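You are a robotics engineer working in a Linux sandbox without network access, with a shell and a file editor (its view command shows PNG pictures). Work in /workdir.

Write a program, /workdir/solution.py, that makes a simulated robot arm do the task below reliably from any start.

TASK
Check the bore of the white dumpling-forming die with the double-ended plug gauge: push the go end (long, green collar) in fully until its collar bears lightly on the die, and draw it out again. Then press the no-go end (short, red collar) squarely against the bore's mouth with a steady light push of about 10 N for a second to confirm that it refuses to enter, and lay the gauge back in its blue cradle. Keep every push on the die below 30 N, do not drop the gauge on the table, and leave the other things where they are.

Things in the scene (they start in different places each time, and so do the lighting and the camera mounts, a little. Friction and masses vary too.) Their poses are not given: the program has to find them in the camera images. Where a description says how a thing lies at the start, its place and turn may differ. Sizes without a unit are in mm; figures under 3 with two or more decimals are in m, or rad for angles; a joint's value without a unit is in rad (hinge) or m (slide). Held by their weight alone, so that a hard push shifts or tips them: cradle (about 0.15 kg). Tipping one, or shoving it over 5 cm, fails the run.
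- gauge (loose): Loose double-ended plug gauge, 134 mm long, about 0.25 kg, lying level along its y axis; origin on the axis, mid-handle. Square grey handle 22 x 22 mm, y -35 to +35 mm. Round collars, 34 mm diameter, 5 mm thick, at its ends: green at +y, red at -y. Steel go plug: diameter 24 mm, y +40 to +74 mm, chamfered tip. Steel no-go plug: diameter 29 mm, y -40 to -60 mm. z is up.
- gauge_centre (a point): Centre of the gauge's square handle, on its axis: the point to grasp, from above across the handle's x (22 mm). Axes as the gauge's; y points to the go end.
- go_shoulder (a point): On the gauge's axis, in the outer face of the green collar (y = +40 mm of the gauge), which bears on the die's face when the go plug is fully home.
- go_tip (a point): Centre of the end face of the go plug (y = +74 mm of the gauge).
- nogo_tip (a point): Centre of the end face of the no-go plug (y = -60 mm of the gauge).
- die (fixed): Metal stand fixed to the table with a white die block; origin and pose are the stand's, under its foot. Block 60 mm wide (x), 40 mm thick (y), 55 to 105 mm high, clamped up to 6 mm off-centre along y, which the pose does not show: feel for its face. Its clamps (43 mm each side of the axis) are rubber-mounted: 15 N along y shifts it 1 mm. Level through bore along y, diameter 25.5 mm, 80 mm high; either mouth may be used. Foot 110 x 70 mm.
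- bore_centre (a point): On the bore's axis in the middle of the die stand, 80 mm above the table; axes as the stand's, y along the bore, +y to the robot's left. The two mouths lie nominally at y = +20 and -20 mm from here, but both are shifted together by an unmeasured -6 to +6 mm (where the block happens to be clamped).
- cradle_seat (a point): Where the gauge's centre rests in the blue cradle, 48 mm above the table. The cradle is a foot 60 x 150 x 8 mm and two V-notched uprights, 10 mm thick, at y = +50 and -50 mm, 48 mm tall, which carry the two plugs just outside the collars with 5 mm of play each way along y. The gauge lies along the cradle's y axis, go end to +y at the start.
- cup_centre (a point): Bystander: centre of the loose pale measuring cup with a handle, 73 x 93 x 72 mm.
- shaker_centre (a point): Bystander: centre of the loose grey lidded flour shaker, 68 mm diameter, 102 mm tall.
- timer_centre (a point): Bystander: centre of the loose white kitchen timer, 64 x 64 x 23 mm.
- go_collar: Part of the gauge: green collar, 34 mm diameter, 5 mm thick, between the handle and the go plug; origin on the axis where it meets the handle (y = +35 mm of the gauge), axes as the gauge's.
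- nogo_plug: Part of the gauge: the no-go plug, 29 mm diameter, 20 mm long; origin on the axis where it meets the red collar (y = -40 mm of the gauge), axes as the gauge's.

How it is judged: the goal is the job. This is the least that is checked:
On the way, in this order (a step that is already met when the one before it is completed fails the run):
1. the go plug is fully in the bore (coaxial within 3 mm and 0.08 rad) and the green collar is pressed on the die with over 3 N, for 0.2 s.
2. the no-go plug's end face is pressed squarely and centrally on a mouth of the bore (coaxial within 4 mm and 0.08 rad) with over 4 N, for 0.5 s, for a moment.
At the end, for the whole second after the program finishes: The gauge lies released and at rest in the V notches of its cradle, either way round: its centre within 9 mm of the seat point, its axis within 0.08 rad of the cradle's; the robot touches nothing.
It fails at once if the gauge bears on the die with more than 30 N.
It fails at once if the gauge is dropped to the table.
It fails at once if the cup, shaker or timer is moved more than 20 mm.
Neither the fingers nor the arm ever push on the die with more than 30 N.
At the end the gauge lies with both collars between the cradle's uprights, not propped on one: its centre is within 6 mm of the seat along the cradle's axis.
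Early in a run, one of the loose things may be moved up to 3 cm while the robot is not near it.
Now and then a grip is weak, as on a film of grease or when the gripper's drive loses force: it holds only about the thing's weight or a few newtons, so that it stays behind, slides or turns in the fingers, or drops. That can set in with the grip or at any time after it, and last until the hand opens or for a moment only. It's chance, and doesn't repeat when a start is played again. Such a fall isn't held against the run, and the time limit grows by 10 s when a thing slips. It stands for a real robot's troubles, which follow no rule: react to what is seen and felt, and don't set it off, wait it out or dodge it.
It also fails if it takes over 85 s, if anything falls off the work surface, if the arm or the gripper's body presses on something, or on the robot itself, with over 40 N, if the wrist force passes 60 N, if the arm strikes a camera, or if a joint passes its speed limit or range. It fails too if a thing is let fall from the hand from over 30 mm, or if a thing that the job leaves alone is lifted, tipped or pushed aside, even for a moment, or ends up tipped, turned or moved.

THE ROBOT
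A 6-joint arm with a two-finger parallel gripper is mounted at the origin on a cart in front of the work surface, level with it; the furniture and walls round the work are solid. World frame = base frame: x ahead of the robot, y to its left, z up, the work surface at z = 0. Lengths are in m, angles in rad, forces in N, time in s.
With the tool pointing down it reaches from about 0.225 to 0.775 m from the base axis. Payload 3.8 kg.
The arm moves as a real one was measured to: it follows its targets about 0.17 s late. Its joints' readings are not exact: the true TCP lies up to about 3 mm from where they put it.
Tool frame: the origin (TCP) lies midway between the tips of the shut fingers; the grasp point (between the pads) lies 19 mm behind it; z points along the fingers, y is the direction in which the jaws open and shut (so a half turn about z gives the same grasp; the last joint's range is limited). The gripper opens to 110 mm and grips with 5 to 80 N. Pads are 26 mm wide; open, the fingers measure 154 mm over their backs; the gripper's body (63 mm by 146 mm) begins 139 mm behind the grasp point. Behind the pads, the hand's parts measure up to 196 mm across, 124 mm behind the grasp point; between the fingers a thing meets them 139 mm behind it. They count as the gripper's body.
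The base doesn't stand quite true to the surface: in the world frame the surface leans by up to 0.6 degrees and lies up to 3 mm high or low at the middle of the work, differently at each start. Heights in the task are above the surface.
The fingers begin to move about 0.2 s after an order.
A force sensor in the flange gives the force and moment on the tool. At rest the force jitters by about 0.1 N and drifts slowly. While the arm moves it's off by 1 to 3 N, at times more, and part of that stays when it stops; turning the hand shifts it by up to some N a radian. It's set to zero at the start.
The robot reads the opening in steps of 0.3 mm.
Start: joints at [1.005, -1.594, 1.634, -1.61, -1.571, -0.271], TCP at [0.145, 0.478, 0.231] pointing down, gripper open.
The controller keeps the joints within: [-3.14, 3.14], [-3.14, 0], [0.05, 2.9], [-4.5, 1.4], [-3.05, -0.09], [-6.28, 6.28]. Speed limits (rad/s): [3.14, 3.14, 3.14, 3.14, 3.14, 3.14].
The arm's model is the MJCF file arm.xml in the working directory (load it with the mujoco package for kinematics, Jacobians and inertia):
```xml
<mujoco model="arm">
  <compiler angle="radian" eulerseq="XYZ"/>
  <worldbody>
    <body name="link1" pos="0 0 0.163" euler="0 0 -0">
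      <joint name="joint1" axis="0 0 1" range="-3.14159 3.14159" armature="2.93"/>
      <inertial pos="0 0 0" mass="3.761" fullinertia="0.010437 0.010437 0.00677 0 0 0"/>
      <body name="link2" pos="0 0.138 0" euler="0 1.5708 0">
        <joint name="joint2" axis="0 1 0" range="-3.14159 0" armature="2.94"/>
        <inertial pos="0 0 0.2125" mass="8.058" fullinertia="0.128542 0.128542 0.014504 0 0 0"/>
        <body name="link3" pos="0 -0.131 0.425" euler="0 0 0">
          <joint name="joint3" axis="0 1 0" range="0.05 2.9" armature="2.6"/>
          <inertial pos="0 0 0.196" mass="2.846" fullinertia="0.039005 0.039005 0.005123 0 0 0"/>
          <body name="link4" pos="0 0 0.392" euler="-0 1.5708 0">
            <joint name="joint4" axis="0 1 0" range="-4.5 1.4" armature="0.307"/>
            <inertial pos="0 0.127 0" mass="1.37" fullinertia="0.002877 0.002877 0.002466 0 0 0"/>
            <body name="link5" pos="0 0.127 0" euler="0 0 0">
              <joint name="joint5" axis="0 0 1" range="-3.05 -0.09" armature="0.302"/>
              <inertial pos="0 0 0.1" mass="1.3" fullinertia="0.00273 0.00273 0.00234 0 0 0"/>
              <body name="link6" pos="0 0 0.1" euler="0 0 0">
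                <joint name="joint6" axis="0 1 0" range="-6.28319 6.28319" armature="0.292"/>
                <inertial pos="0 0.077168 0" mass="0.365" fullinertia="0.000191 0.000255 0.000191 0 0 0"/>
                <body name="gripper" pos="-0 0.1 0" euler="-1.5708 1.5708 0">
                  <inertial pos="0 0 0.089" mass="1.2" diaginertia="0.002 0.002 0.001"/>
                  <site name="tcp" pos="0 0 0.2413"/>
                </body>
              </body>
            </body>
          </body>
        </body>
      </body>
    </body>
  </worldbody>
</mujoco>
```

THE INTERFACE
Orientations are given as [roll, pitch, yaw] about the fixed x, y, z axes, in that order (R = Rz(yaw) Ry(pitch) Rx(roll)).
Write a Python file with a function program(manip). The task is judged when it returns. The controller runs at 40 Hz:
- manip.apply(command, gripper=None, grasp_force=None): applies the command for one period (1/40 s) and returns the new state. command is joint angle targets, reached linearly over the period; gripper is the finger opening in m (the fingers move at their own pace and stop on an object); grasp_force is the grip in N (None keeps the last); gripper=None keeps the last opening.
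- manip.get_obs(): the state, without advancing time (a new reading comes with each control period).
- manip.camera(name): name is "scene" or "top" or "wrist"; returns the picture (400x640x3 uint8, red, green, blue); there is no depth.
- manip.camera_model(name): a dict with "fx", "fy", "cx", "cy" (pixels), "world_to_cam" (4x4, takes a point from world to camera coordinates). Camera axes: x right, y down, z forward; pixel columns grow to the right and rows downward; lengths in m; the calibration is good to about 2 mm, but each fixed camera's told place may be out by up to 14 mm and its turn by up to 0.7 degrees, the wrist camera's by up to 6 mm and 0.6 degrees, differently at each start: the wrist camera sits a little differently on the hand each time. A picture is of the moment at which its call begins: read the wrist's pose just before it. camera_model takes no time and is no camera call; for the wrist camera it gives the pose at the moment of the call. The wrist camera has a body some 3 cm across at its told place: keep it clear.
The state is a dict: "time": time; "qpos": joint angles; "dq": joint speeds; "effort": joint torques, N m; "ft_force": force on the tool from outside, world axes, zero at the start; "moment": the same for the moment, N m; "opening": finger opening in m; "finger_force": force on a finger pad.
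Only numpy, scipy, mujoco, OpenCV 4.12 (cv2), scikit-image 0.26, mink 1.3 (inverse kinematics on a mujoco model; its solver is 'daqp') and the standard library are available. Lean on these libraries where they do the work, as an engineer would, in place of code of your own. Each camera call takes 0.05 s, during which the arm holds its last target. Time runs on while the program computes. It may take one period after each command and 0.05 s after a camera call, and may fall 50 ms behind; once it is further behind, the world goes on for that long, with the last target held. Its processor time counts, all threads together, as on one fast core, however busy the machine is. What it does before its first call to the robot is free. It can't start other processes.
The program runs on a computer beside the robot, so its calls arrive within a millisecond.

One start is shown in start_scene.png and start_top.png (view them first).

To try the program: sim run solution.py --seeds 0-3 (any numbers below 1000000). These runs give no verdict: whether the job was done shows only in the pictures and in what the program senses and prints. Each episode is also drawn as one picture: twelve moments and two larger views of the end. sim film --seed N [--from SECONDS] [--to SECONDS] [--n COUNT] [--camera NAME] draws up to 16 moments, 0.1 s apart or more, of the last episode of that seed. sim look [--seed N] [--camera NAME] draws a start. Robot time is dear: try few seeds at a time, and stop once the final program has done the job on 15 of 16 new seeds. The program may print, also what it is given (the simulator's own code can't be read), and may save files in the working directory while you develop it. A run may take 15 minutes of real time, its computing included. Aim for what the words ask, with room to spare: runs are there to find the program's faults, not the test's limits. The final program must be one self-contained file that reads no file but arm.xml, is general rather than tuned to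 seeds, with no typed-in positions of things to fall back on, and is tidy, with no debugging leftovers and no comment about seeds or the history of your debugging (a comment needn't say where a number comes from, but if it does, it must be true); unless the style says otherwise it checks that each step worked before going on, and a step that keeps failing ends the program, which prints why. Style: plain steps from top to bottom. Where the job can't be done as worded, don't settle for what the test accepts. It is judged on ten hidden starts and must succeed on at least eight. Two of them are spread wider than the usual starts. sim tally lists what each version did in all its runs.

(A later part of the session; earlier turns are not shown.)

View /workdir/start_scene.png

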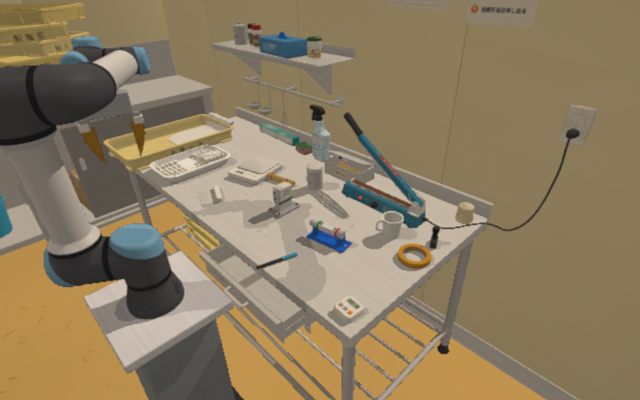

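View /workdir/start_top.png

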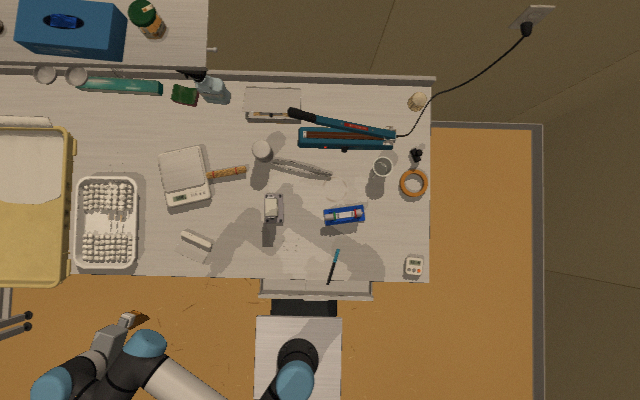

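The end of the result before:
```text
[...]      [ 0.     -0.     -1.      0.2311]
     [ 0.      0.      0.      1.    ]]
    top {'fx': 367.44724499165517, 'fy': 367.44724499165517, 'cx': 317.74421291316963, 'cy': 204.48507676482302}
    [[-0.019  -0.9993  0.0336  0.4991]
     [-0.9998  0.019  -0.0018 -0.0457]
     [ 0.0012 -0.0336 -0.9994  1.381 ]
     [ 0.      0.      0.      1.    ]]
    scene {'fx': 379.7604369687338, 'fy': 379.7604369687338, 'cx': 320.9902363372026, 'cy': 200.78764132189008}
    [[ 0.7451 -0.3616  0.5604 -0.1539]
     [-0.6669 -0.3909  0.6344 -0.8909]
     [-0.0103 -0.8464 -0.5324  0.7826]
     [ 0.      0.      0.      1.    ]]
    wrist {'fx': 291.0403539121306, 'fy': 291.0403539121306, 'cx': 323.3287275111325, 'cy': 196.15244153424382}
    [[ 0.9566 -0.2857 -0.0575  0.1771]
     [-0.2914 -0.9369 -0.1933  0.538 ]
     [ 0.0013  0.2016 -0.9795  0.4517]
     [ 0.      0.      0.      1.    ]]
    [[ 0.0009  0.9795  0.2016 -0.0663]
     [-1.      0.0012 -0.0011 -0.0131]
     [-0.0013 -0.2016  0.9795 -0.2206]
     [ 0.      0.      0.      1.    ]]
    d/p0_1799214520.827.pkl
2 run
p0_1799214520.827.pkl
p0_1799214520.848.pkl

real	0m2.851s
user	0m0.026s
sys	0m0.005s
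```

```bash
cd /workdir; mv d/p0_*848.pkl d/s0.pkl; mv d/p0_*827.pkl d/s1.pkl; python -c "
import pickle,numpy as np
def bp(c,u,v,z):
    T=np.linalg.inv(c['world_to_cam']);r=T[:3,:3]@[(u-c['cx'])/c['fx'],(v-c['cy'])/c['fy'],1];return (T[:3,3]+r*(z-T[2,3])/r[2]).round(3)
for s,pts in ((0,[(339,314,.105),(500,325,.048),(464,331,.048),(531,321,.048),(0,440,0),(610,445,0),(605,60,0)]),(1,[(526,323,.105),(237,297,.048)])):
    c=pickle.load(open(f'd/s{s}.pkl','rb'))['top'][0]
    for u,v,z in pts: print(s,bp(c,u/2+130,v/2+60,z))
"
for s in $(seq 8 47); do sim look --seed $s --camera top; done | tail -1
python -c "
import cv2,numpy as np
im=[cv2.imread(f'pics/look_{i}.png')[110:295,170:450] for i in range(10,50)]
im=[cv2.putText(cv2.resize(x,None,fx=1.4,fy=1.4,interpolation=cv2.INTER_CUBIC),str(i+8),(5,240),0,.7,(0,0,255),2) for i,x in enumerate(im)]
for k in (0,1): cv2.imwrite(f'm{k+1}.png',np.vstack([np.hstack(im[k*20+r*4:k*20+r*4+4]) for r in range(5)]))
"
```

View /workdir/m1.png

View /workdir/m2.png

```text
0 [0.539 0.023 0.105]
0 [ 0.52  -0.268  0.048]
0 [ 0.509 -0.202  0.048]
0 [ 0.527 -0.325  0.048]
0 [0.307 0.666 0.   ]
0 [ 0.295 -0.479  0.   ]
0 [ 1.033 -0.486  0.   ]
1 [ 0.478 -0.308  0.105]
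1 [0.534 0.203 0.048]
picture: /workdir/pics/look_49.png
```

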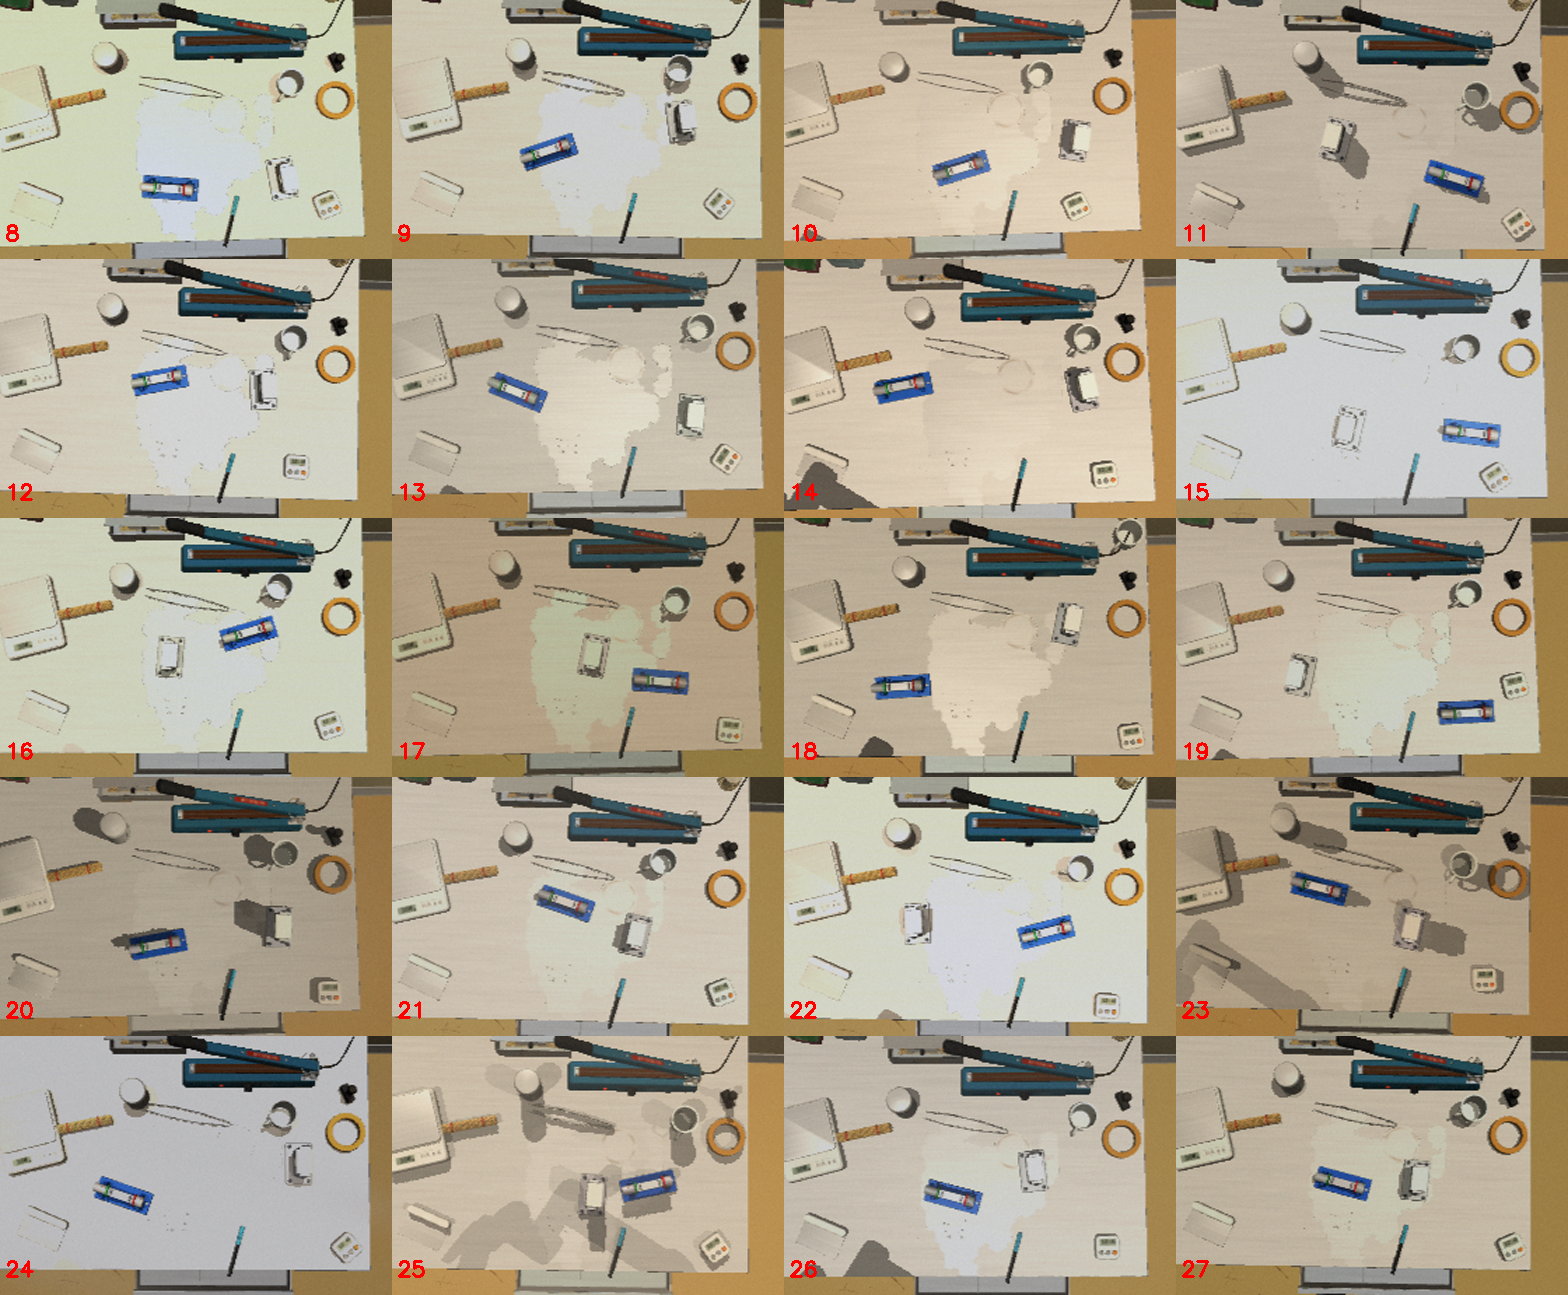

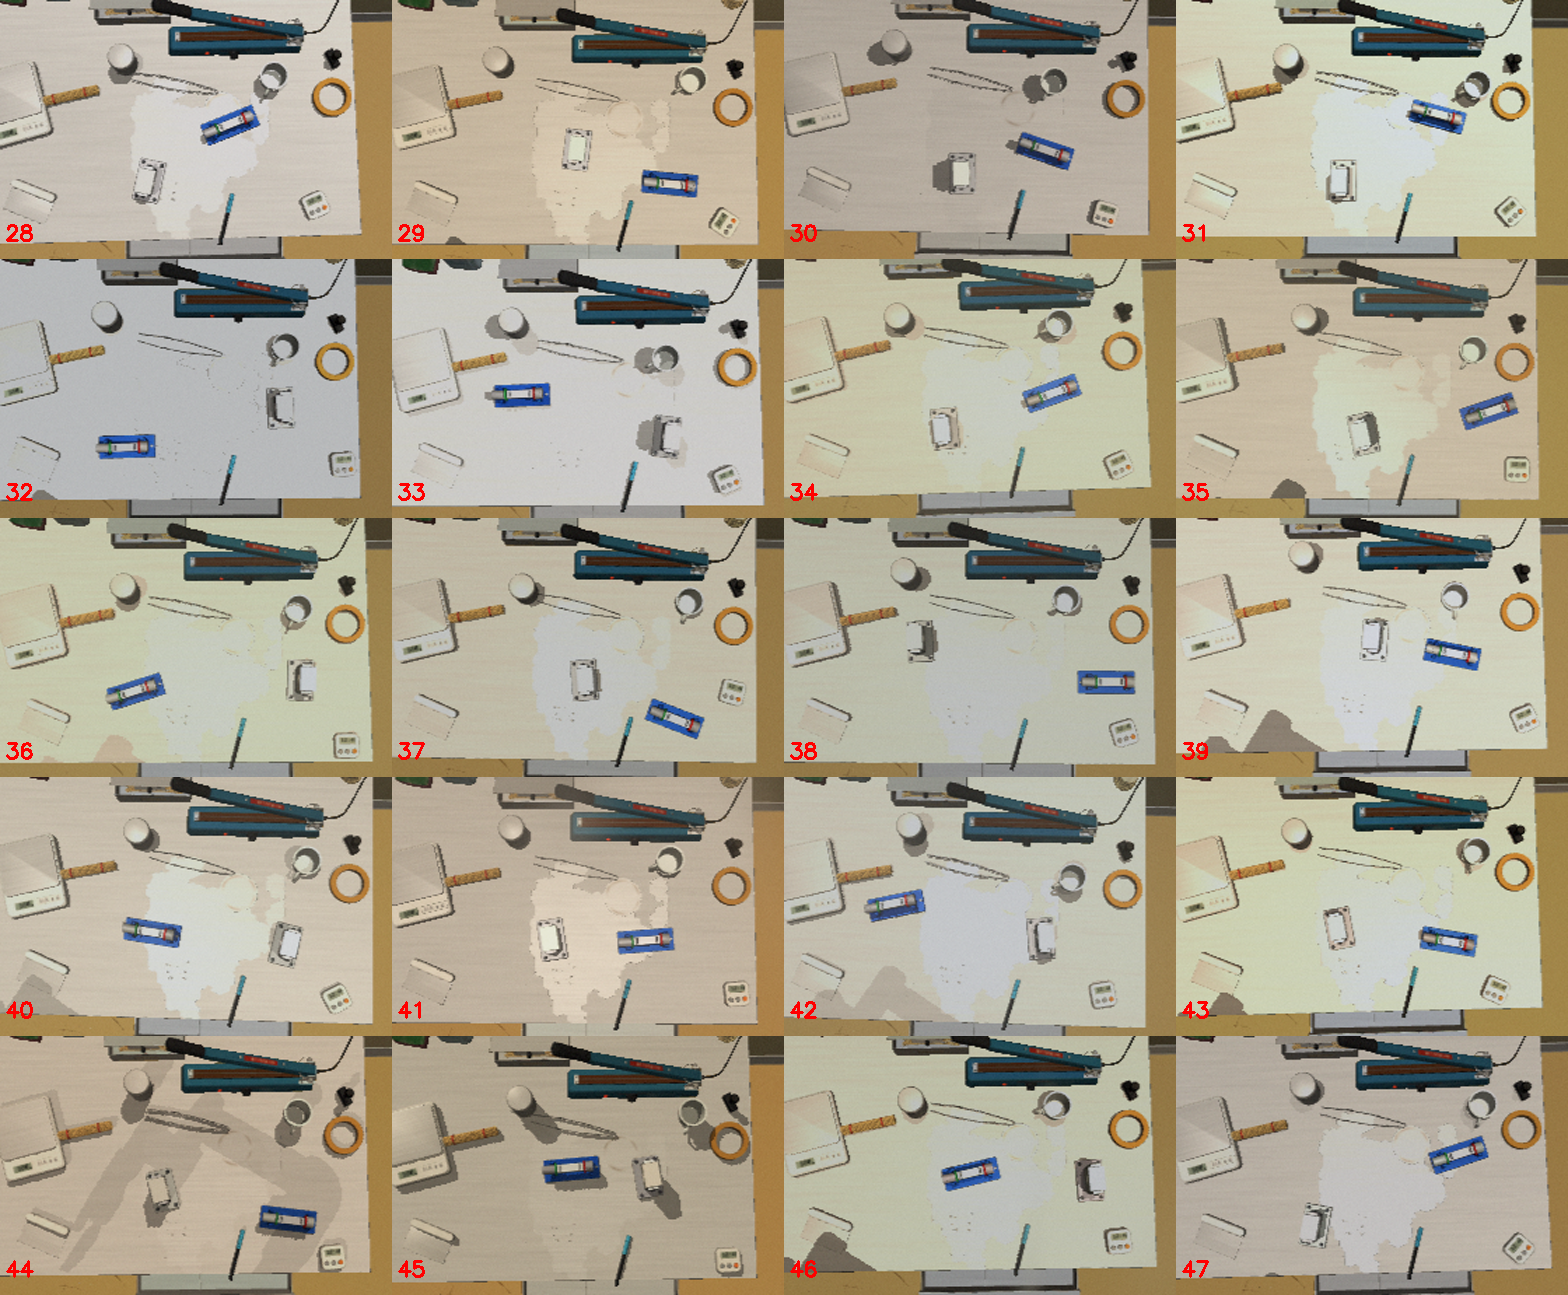

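```bash
cd /workdir; cat > probe1.py <<'E'
import numpy as np, pickle, time, mujoco
from scipy.spatial.transform import Rotation as Ro
m=mujoco.MjModel.from_xml_path('arm.xml'); da=mujoco.MjData(m)
def fk(q):
    da.qpos[:]=q; mujoco.mj_kinematics(m,da); mujoco.mj_comPos(m,da)
    T=np.eye(4);T[:3,:3]=da.site_xmat[0].reshape(3,3);T[:3,3]=da.site_xpos[0];return T
def ik(p,R,q):
    q=q.copy();J=np.zeros((6,6))
    for _ in range(4):
        T=fk(q);mujoco.mj_jacSite(m,da,J[:3],J[3:],0)
        q+=np.linalg.solve(J,np.r_[p-T[:3,3],Ro.from_matrix(R@T[:3,:3].T).as_rotvec()])
    return q
def down(a,t=0): return (Ro.from_euler('z',a)*Ro.from_euler('y',-t)*Ro.from_euler('x',np.pi)).as_matrix()
def program(manip):
    S=dict(q=manip.get_obs()['qpos'].copy());T=fk(S['q']);S['x']=np.r_[T[:3,3],np.arctan2(T[1,0],T[0,0]),0]
    log=[];pics=[]
    def go(x,t,w=0.5,**k):
        x=np.array(x,float);n=int(t*40)
        for i in range(n+int(w*40)):
            s=min(1,(i+1)/n);s=s**3*(10-15*s+6*s*s);y=S['x']+(x-S['x'])*s
            S['q']=ik(y[:3],down(*y[3:]),S['q']);o=manip.apply(S['q'],**k);log.append((y,fk(o['qpos']),o))
        S['x']=x
    def snap():
        o=manip.get_obs();pics.append((fk(o['qpos']),manip.camera_model('wrist'),manip.camera('wrist')))
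    h=np.pi/2
    D=np.array([.539,.023]);a=-.2;u=np.array([-np.sin(a),np.cos(a)])
    go([*(D+.1*u),.16,a-h,0],2.5);snap()
    go([*(D-.03*u),.13,a-h,0],1);snap()
    go([*(D-.1*u),.16,a-3*h,0],2.5);snap()
    go([*(D-.1*u),.065,a-3*h,0],1);snap()
    go([*(D-.07*u),.065,a-3*h,.6],1.2);snap()
    go([*(D-.1*u),.16,a-3*h,0],1.2)
    go([.52,-.268,.12,.146-3*h,0],1.2);snap()
    go([.52,-.268,.08,.146-h,0],2.5);snap()
    go([.52,-.268,.08,.146-h,0],1,gripper=.022);snap()
    pickle.dump((log,pics),open('d/p1.pkl','wb'))
E
sim run probe1.py --seeds 0; python -c "
import pickle,cv2,numpy as np
l,p=pickle.load(open('d/p1.pkl','rb'))
im=[x[2][...,::-1] for x in p]
cv2.imwrite('m1.png',np.vstack([np.hstack(im[i:i+2]) for i in range(0,8,2)]))"
```

View /workdir/m1.png

```text
seed 0: ran (20.3 s)
  peaks (forces smoothed over 0.04 s; joint_speed as a share of its limit): {'wrist_N': 1.11, 'joint_speed': 0.74}
seed 0 drawn, picture: /workdir/pics/film_3_0.png
1 run
```

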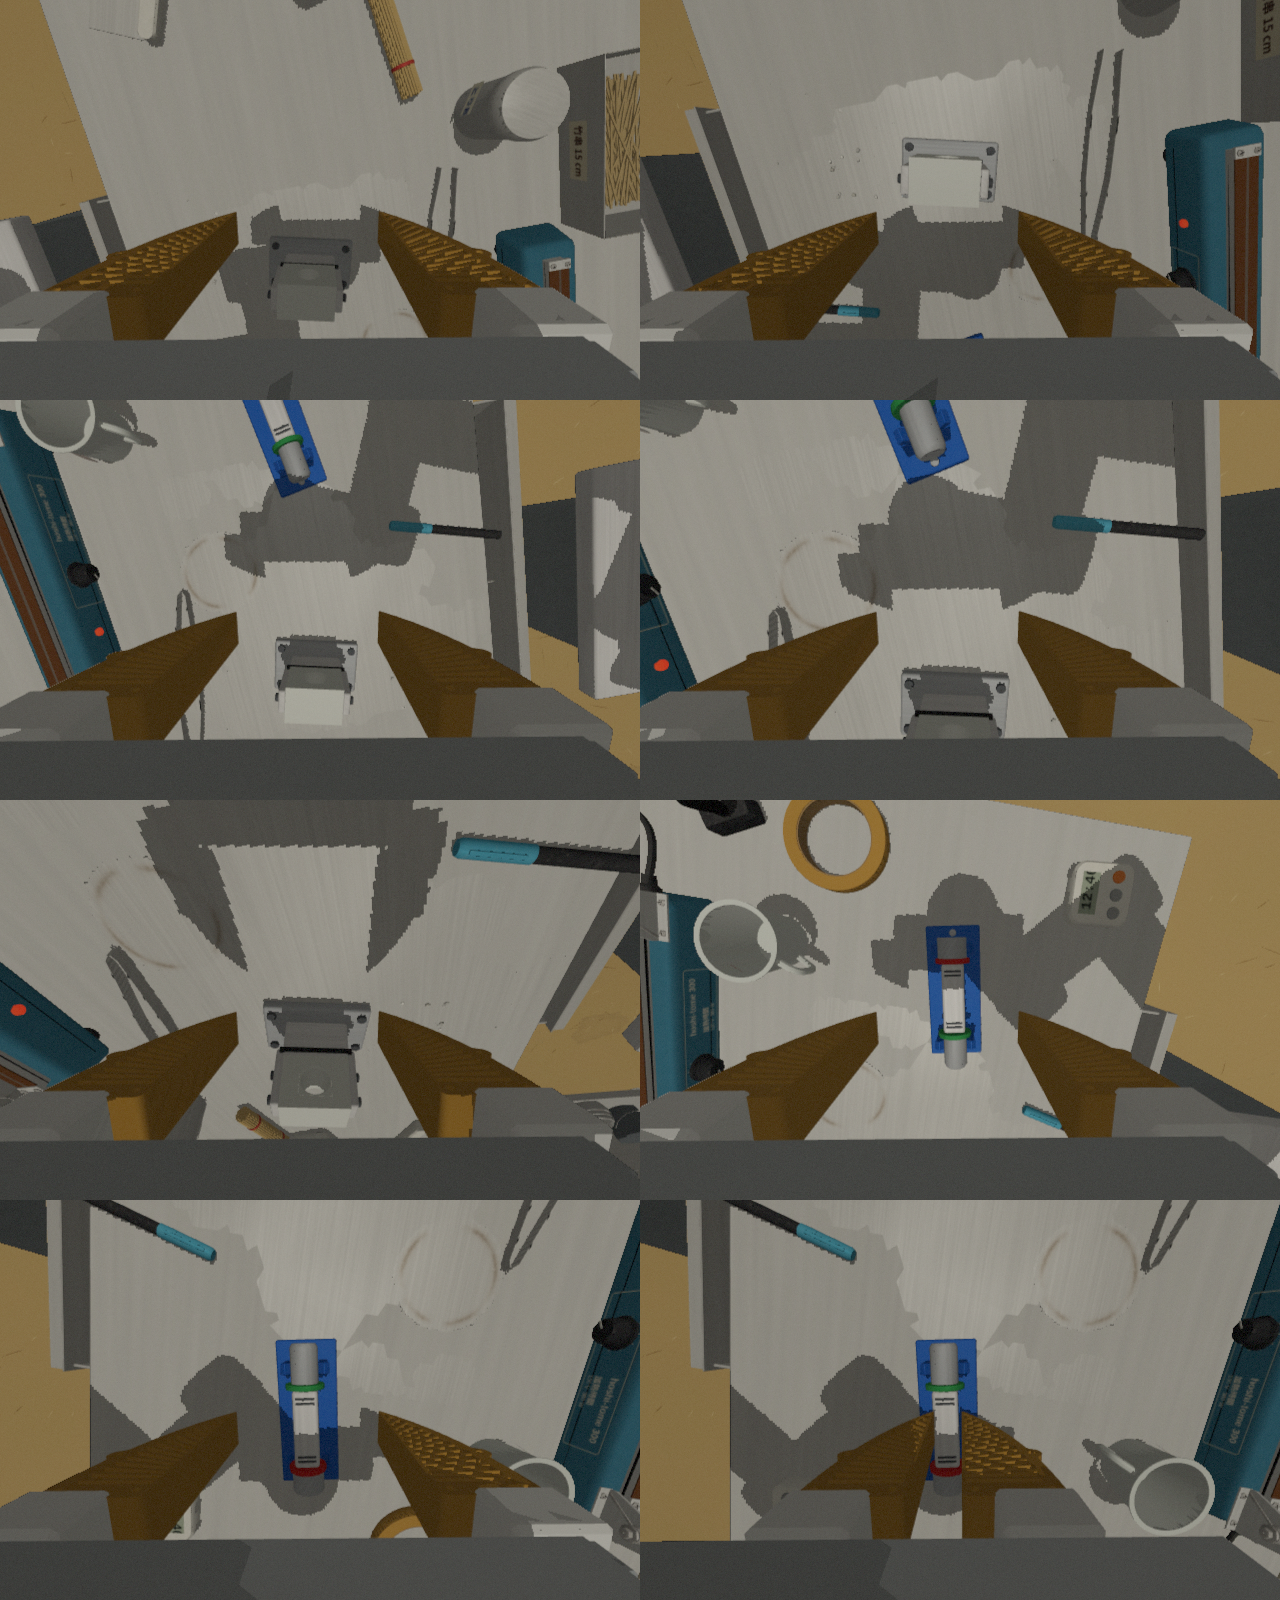

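```bash
cd /workdir; python -c "
import pickle,cv2,numpy as np
l,p=pickle.load(open('d/p1.pkl','rb'))
im=[x[2][...,::-1] for x in p]
def cr(i,u,v): return cv2.convertScaleAbs(cv2.resize(im[i][v-75:v+75,u-65:u+65],None,fx=4,fy=4,interpolation=cv2.INTER_CUBIC),alpha=1.4)
cv2.imwrite('m1.png',np.vstack([np.hstack([cr(0,310,270),cr(1,310,175),cr(2,315,275)]),np.hstack([cr(4,315,260),cr(5,315,195),cr(6,307,210)])]))
np.set_printoptions(precision=2,suppress=True,linewidth=160)
for y,T,o in l[::8]: print(round(o['time'],2),y[:3]*1000,(T[:3,3]-y[:3])*1000,o['ft_force'],o['moment'],round(o['opening'],4))
"; python -c "import matplotlib; print(1)"
```

View /workdir/m1.png

```text
0.03 [145.27 478.42 231.1 ] [-0.01  0.02  0.  ] [ 0.06 -0.06  0.04] [ 0.  0. -0.] 0.1104
0.23 [147.89 476.16 230.65] [-2.27  1.96  0.39] [-0.29  0.21 -0.2 ] [ 0.02  0.04 -0.  ] 0.1104
0.42 [160.76 465.04 228.44] [-10.07   8.7    1.71] [-1.4   0.42  0.48] [0.07 0.09 0.  ] 0.1104
0.62 [188.08 441.42 223.74] [-21.01  18.34   3.64] [-1.74  0.98 -0.37] [0.08 0.12 0.  ] 0.1104
0.82 [230.04 405.16 216.53] [-32.03  28.28   5.62] [-2.02  0.51  0.36] [ 0.1   0.11 -0.  ] 0.1104
1.02 [283.76 358.74 207.29] [-40.85  36.53   7.24] [ 1.16  1.79 -0.06] [0.07 0.08 0.  ] 0.1104
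1.23 [344.31 306.41 196.88] [-46.    41.57   8.15] [-0.47  0.53 -0.09] [ 0.03  0.06 -0.  ] 0.1104
1.43 [405.65 253.41 186.34] [-46.71  42.49   8.3 ] [-0.57  0.13 -1.8 ] [0.02 0.02 0.  ] 0.1104
1.62 [461.6  205.06 176.72] [-42.82  38.97   7.68] [-0.43  1.5   1.19] [-0.02 -0.01 -0.  ] 0.1104
1.82 [506.87 165.94 168.94] [-34.89  31.55   6.3 ] [-0.43  0.35  0.21] [-0.06 -0.05 -0.01] 0.1104
2.02 [537.97 139.07 163.59] [-24.23  21.69   4.34] [ 0.11  0.56 -0.98] [-0.06 -0.05 -0.  ] 0.1104
2.23 [554.23 125.01 160.8 ] [-12.95  11.44   2.25] [-1.7  -0.16  0.05] [-0.08 -0.03 -0.  ] 0.1104
2.42 [558.76 121.1  160.02] [-3.98  3.44  0.68] [-1.06  0.27 -0.59] [-0.05 -0.01 -0.  ] 0.1104
2.62 [558.87 121.01 160.  ] [-0.47  0.37  0.02] [-0.76  0.05 -0.26] [-0.01  0.02  0.  ] 0.1104
2.83 [558.87 121.01 160.  ] [-0.05  0.04  0.  ] [-1.04  0.38 -0.34] [0.   0.04 0.  ] 0.1104
3.08 [558.86 120.99 160.  ] [-0.    0.03  0.  ] [-0.98  0.3  -0.41] [-0.    0.04  0.  ] 0.1104
3.27 [556.83 110.95 157.63] [1.75 8.58 2.03] [-0.78  1.28  0.34] [ 0.12  0.01 -0.01] 0.1104
3.48 [549.53  74.95 149.16] [ 5.7  27.47  6.49] [-0.94  2.   -0.01] [0.18 0.02 0.  ] 0.1104
3.67 [540.15  28.66 138.26] [ 7.48 34.86  8.29] [-1.96  0.58 -0.06] [0.04 0.04 0.  ] 0.1104
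3.88 [534.09  -1.24 131.22] [ 4.96 22.74  5.39] [-0.44  0.26 -0.06] [-0.13  0.07 -0.  ] 0.1104
4.08 [533.04  -6.4  130.  ] [1.15 4.89 1.22] [-0.89 -0.21  0.19] [-0.12  0.07  0.01] 0.1104
4.28 [533.04  -6.4  130.  ] [0.1  0.45 0.1 ] [-0.46  0.59  0.07] [-0.    0.03  0.01] 0.1104
4.47 [533.04  -6.4  130.  ] [0.01 0.03 0.02] [-0.68  0.99 -0.56] [0.   0.04 0.  ] 0.1104
4.72 [533.02  -6.48 130.03] [ 0.01  0.08 -0.04] [-0.56  0.71 -0.5 ] [0.01 0.04 0.01] 0.1104
4.92 [532.79  -7.63 130.54] [ 0.17  0.93 -0.41] [-0.66  0.78 -0.38] [0.03 0.03 0.01] 0.1104
5.12 [532.12 -10.92 131.98] [ 0.51  2.57 -1.11] [-1.4   0.33 -0.81] [0.02 0.01 0.01] 0.1104
5.33 [530.95 -16.7  134.5 ] [ 0.89  4.47 -1.97] [ 1.12  0.43 -1.71] [ 0.03 -0.03  0.02] 0.1104
5.53 [529.33 -24.72 138.01] [ 1.26  6.21 -2.71] [ 3.38 -1.7   0.7 ] [-0.05 -0.12  0.03] 0.1104
5.72 [527.38 -34.32 142.21] [ 1.52  7.43 -3.25] [ 6.97 -4.63  0.98] [-0.13 -0.21  0.05] 0.1104
5.92 [525.31 -44.55 146.68] [ 1.63  7.95 -3.49] [ 7.93 -7.29  1.21] [-0.26 -0.24  0.09] 0.1104
6.12 [523.31 -54.4  150.99] [ 1.58  7.66 -3.36] [  6.2  -10.96  -0.25] [-0.4  -0.22  0.13] 0.1104
6.33 [521.59 -62.89 154.7 ] [ 1.37  6.61 -2.89] [  3.26 -15.15   1.05] [-0.5  -0.15  0.14] 0.1104
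6.53 [520.3  -69.27 157.49] [ 1.04  5.   -2.19] [  0.93 -17.52  -0.76] [-0.59 -0.06  0.15] 0.1104
6.72 [519.5  -73.18 159.2 ] [ 0.64  3.09 -1.36] [  0.13 -16.97   0.01] [-0.6   0.01  0.16] 0.1104
6.92 [519.18 -74.8  159.91] [ 0.28  1.32 -0.57] [ -2.55 -16.4    0.32] [-0.6   0.07  0.15] 0.1104
7.12 [519.13 -75.01 160.  ] [ 0.06  0.24 -0.11] [ -2.9  -16.73   0.02] [-0.59  0.1   0.15] 0.1104
7.33 [519.13 -75.01 160.  ] [ 0.    0.03 -0.01] [ -2.2  -16.51  -0.35] [-0.59  0.09  0.16] 0.1104
7.53 [519.13 -75.01 160.  ] [ 0. -0. -0.] [ -2.34 -16.72  -0.63] [-0.58  0.08  0.16] 0.1104
7.78 [519.13 -75.01 158.48] [ 0.01 -0.    1.48] [ -2.3  -16.52  -0.39] [-0.58  0.08  0.15] 0.1104
7.97 [519.13 -75.01 141.22] [ 0.15 -0.07 13.61] [ -3.07 -17.43   0.68] [-0.6   0.09  0.16] 0.1104
8.18 [519.13 -75.01 108.05] [ 0.31 -0.13 25.14] [ -3.33 -16.56   0.82] [-0.6   0.1   0.16] 0.1104
8.38 [519.13 -75.01  77.5 ] [ 0.26 -0.11 23.11] [ -3.1  -18.18  -0.44] [-0.6   0.1   0.17] 0.1104
8.57 [519.13 -75.01  65.36] [-0.03  0.02  9.5 ] [ -2.58 -17.47  -1.3 ] [-0.6   0.1   0.16] 0.1104
8.78 [519.13 -75.01  65.  ] [-0.09  0.03  1.11] [ -1.68 -17.22  -0.35] [-0.61  0.09  0.16] 0.1104
8.97 [519.13 -75.01  65.  ] [-0.01  0.01  0.09] [ -2.54 -17.49   0.16] [-0.6   0.1   0.16] 0.1104
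9.22 [519.13 -75.    65.  ] [0.01 0.   0.01] [ -2.8  -17.41   0.08] [-0.6   0.1   0.17] 0.1104
9.43 [519.42 -73.57  65.  ] [-0.26 -1.13 -0.01] [ -2.76 -16.99   0.29] [-0.59  0.1   0.16] 0.1104
9.62 [520.57 -67.9   65.  ] [-0.94 -4.06 -0.15] [ -1.65 -16.9    0.12] [-0.7   0.11  0.16] 0.1104
9.82 [522.35 -59.16  65.  ] [-1.78 -6.24 -0.66] [ -1.86 -16.96  -1.44] [-1.04  0.17  0.15] 0.1104
10.03 [524.02 -50.9   65.  ] [-2.03 -5.85 -1.03] [ -3.06 -15.5   -4.68] [-1.5   0.26  0.15] 0.1104
10.22 [524.95 -46.33  65.  ] [-1.28 -3.36 -0.74] [ -3.36 -16.08  -4.49] [-1.89  0.32  0.14] 0.1104
10.43 [525.09 -45.6   65.  ] [-0.34 -0.86 -0.29] [ -2.1  -15.73  -4.87] [-2.    0.36  0.13] 0.1104
10.62 [525.09 -45.6   65.  ] [-0.05 -0.13 -0.07] [ -2.42 -15.37  -4.75] [-1.98  0.35  0.13] 0.1104
10.82 [525.09 -45.6   65.  ] [-0.   -0.02 -0.01] [ -2.38 -15.53  -4.82] [-1.98  0.35  0.13] 0.1104
11.07 [525.04 -45.89  65.91] [ 0.04  0.3  -0.89] [ -2.61 -15.22  -5.15] [-2.    0.35  0.13] 0.1104
11.28 [524.34 -49.33  77.04] [ 0.38  2.66 -8.99] [ -3.48 -15.7   -5.82] [-2.07  0.37  0.15] 0.1104
11.47 [522.8  -56.9  101.48] [  0.82   5.74 -19.27] [ -2.18 -16.13  -7.32] [-1.86  0.31  0.14] 0.1104
11.68 [520.98 -65.88 130.52] [  0.93   6.99 -23.22] [ -2.61 -17.8   -2.56] [-1.43  0.22  0.15] 0.1104
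11.88 [519.63 -72.57 152.14] [  0.72   5.39 -17.56] [ -3.07 -17.61  -1.64] [-0.95  0.13  0.15] 0.1104
12.07 [519.15 -74.94 159.79] [ 0.38  2.21 -6.54] [ -2.13 -16.17  -0.56] [-0.64  0.09  0.16] 0.1104
12.28 [519.13 -75.01 160.  ] [ 0.11  0.41 -0.76] [ -3.04 -16.48  -0.65] [-0.58  0.11  0.16] 0.1104
12.47 [519.13 -75.01 160.  ] [ 0.01  0.05 -0.07] [ -3.12 -16.57  -0.18] [-0.59  0.1   0.16] 0.1104
12.68 [519.13 -75.02 160.  ] [ 0.01  0.02 -0.01] [ -2.81 -16.66  -0.48] [-0.58  0.1   0.16] 0.1104
12.88 [519.18 -84.42 158.05] [-0.01  8.04  1.69] [ -2.93 -16.07  -0.07] [-0.49  0.09  0.16] 0.1104
13.07 [ 519.34 -121.65  150.33] [ 0.05 28.71  6.03] [ -1.31 -15.26   0.22] [-0.39  0.08  0.15] 0.1104
13.28 [ 519.6  -179.03  138.44] [ 0.35 43.87  9.21] [ -2.28 -15.7   -1.45] [-0.5   0.05  0.16] 0.1104
13.47 [ 519.84 -233.26  127.2 ] [ 0.51 41.66  8.75] [ -1.75 -16.46   0.64] [-0.64  0.02  0.16] 0.1104
13.68 [ 519.98 -263.25  120.99] [ 0.25 23.49  4.87] [  0.36 -17.39   0.1 ] [-0.77  0.01  0.17] 0.1104
13.88 [ 520. -268.  120.] [-0.02  4.8   0.96] [ -0.43 -16.69  -0.13] [-0.7   0.01  0.16] 0.1104
14.07 [ 520. -268.  120.] [-0.03  0.45  0.04] [  0.21 -16.22  -0.03] [-0.59  0.01  0.16] 0.1104
14.28 [ 520. -268.  120.] [0.   0.04 0.  ] [  0.08 -16.27   0.03] [-0.57  0.    0.16] 0.1104
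14.53 [ 520.   -268.    119.95] [0.   0.   0.04] [ -0.13 -16.29   0.14] [-0.57  0.01  0.16] 0.1104
14.72 [ 520.   -268.    119.28] [0.01 0.   0.54] [  0.09 -16.62  -0.21] [-0.57  0.    0.15] 0.1104
14.93 [ 520.   -268.    117.36] [ 0.02 -0.01  1.5 ] [  1.37 -17.06  -0.67] [-0.58 -0.03  0.15] 0.1104
15.12 [ 520. -268.  114.] [ 0.02 -0.    2.61] [  1.64 -15.48   0.25] [-0.55 -0.06  0.15] 0.1104
15.32 [ 520.   -268.    109.32] [ 0.02 -0.01  3.63] [  3.47 -14.01  -0.63] [-0.5  -0.14  0.13] 0.1104
15.53 [ 520.   -268.    103.73] [ 0.01 -0.    4.34] [  6.02 -12.08  -0.39] [-0.43 -0.22  0.13] 0.1104
15.72 [ 520.   -268.     97.76] [ 0.02 -0.01  4.64] [ 8.31 -7.83  0.55] [-0.28 -0.24  0.09] 0.1104
15.93 [ 520.   -268.     92.01] [ 0.01 -0.    4.47] [ 6.66 -3.35 -1.36] [-0.14 -0.19  0.06] 0.1104
16.12 [ 520.   -268.     87.06] [-0.   -0.01  3.86] [ 3.54 -1.23 -0.34] [-0.06 -0.09  0.01] 0.1104
16.32 [ 520.   -268.     83.34] [-0.    0.    2.92] [ 0.44 -0.12  0.47] [-0.02  0.02  0.  ] 0.1104
16.52 [ 520.   -268.     81.06] [-0.01  0.    1.79] [-2.18  0.81  0.46] [-0.01  0.08  0.  ] 0.1104
16.73 [ 520.   -268.     80.12] [-0.02  0.01  0.76] [-3.51  0.99 -0.33] [-0.01  0.13  0.  ] 0.1104
16.93 [ 520. -268.   80.] [-0.01  0.01  0.13] [-3.3  -0.36  0.08] [-0.03  0.13 -0.  ] 0.1104
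17.12 [ 520. -268.   80.] [-0.   -0.01  0.02] [-3.79 -0.33  0.58] [-0.02  0.13 -0.02] 0.1104
17.32 [ 520. -268.   80.] [-0. -0. -0.] [-3.93 -0.29  0.05] [-0.02  0.14 -0.01] 0.1104
17.57 [ 520. -268.   80.] [-0.  0.  0.] [-4.13 -0.43  0.4 ] [-0.02  0.14 -0.01] 0.1104
17.77 [ 520. -268.   80.] [ 0.01 -0.01  0.01] [-3.66 -0.26  0.39] [-0.03  0.13 -0.  ] 0.075
17.98 [ 520. -268.   80.] [-0.01  0.   -0.  ] [-4.   -0.16  0.47] [-0.04  0.14 -0.01] 0.0235
18.18 [ 520. -268.   80.] [-0.    0.01 -0.01] [-3.64 -0.25  0.21] [-0.03  0.15 -0.01] 0.0219
18.38 [ 520. -268.   80.] [ 0.   -0.01 -0.  ] [-4.06 -0.17  0.38] [-0.03  0.14 -0.01] 0.0219
18.57 [ 520. -268.   80.] [-0.   -0.01  0.01] [-3.94 -0.37  0.58] [-0.03  0.14  0.  ] 0.0219
18.77 [ 520. -268.   80.] [-0.01 -0.01 -0.  ] [-4.09 -0.4   0.25] [-0.03  0.14 -0.01] 0.0219
Traceback (most recent call last):
  File "<string>", line 1, in <module>
    import matplotlib; print(1)
    ^^^^^^^^^^^^^^^^^
ModuleNotFoundError: No module named 'matplotlib'
```

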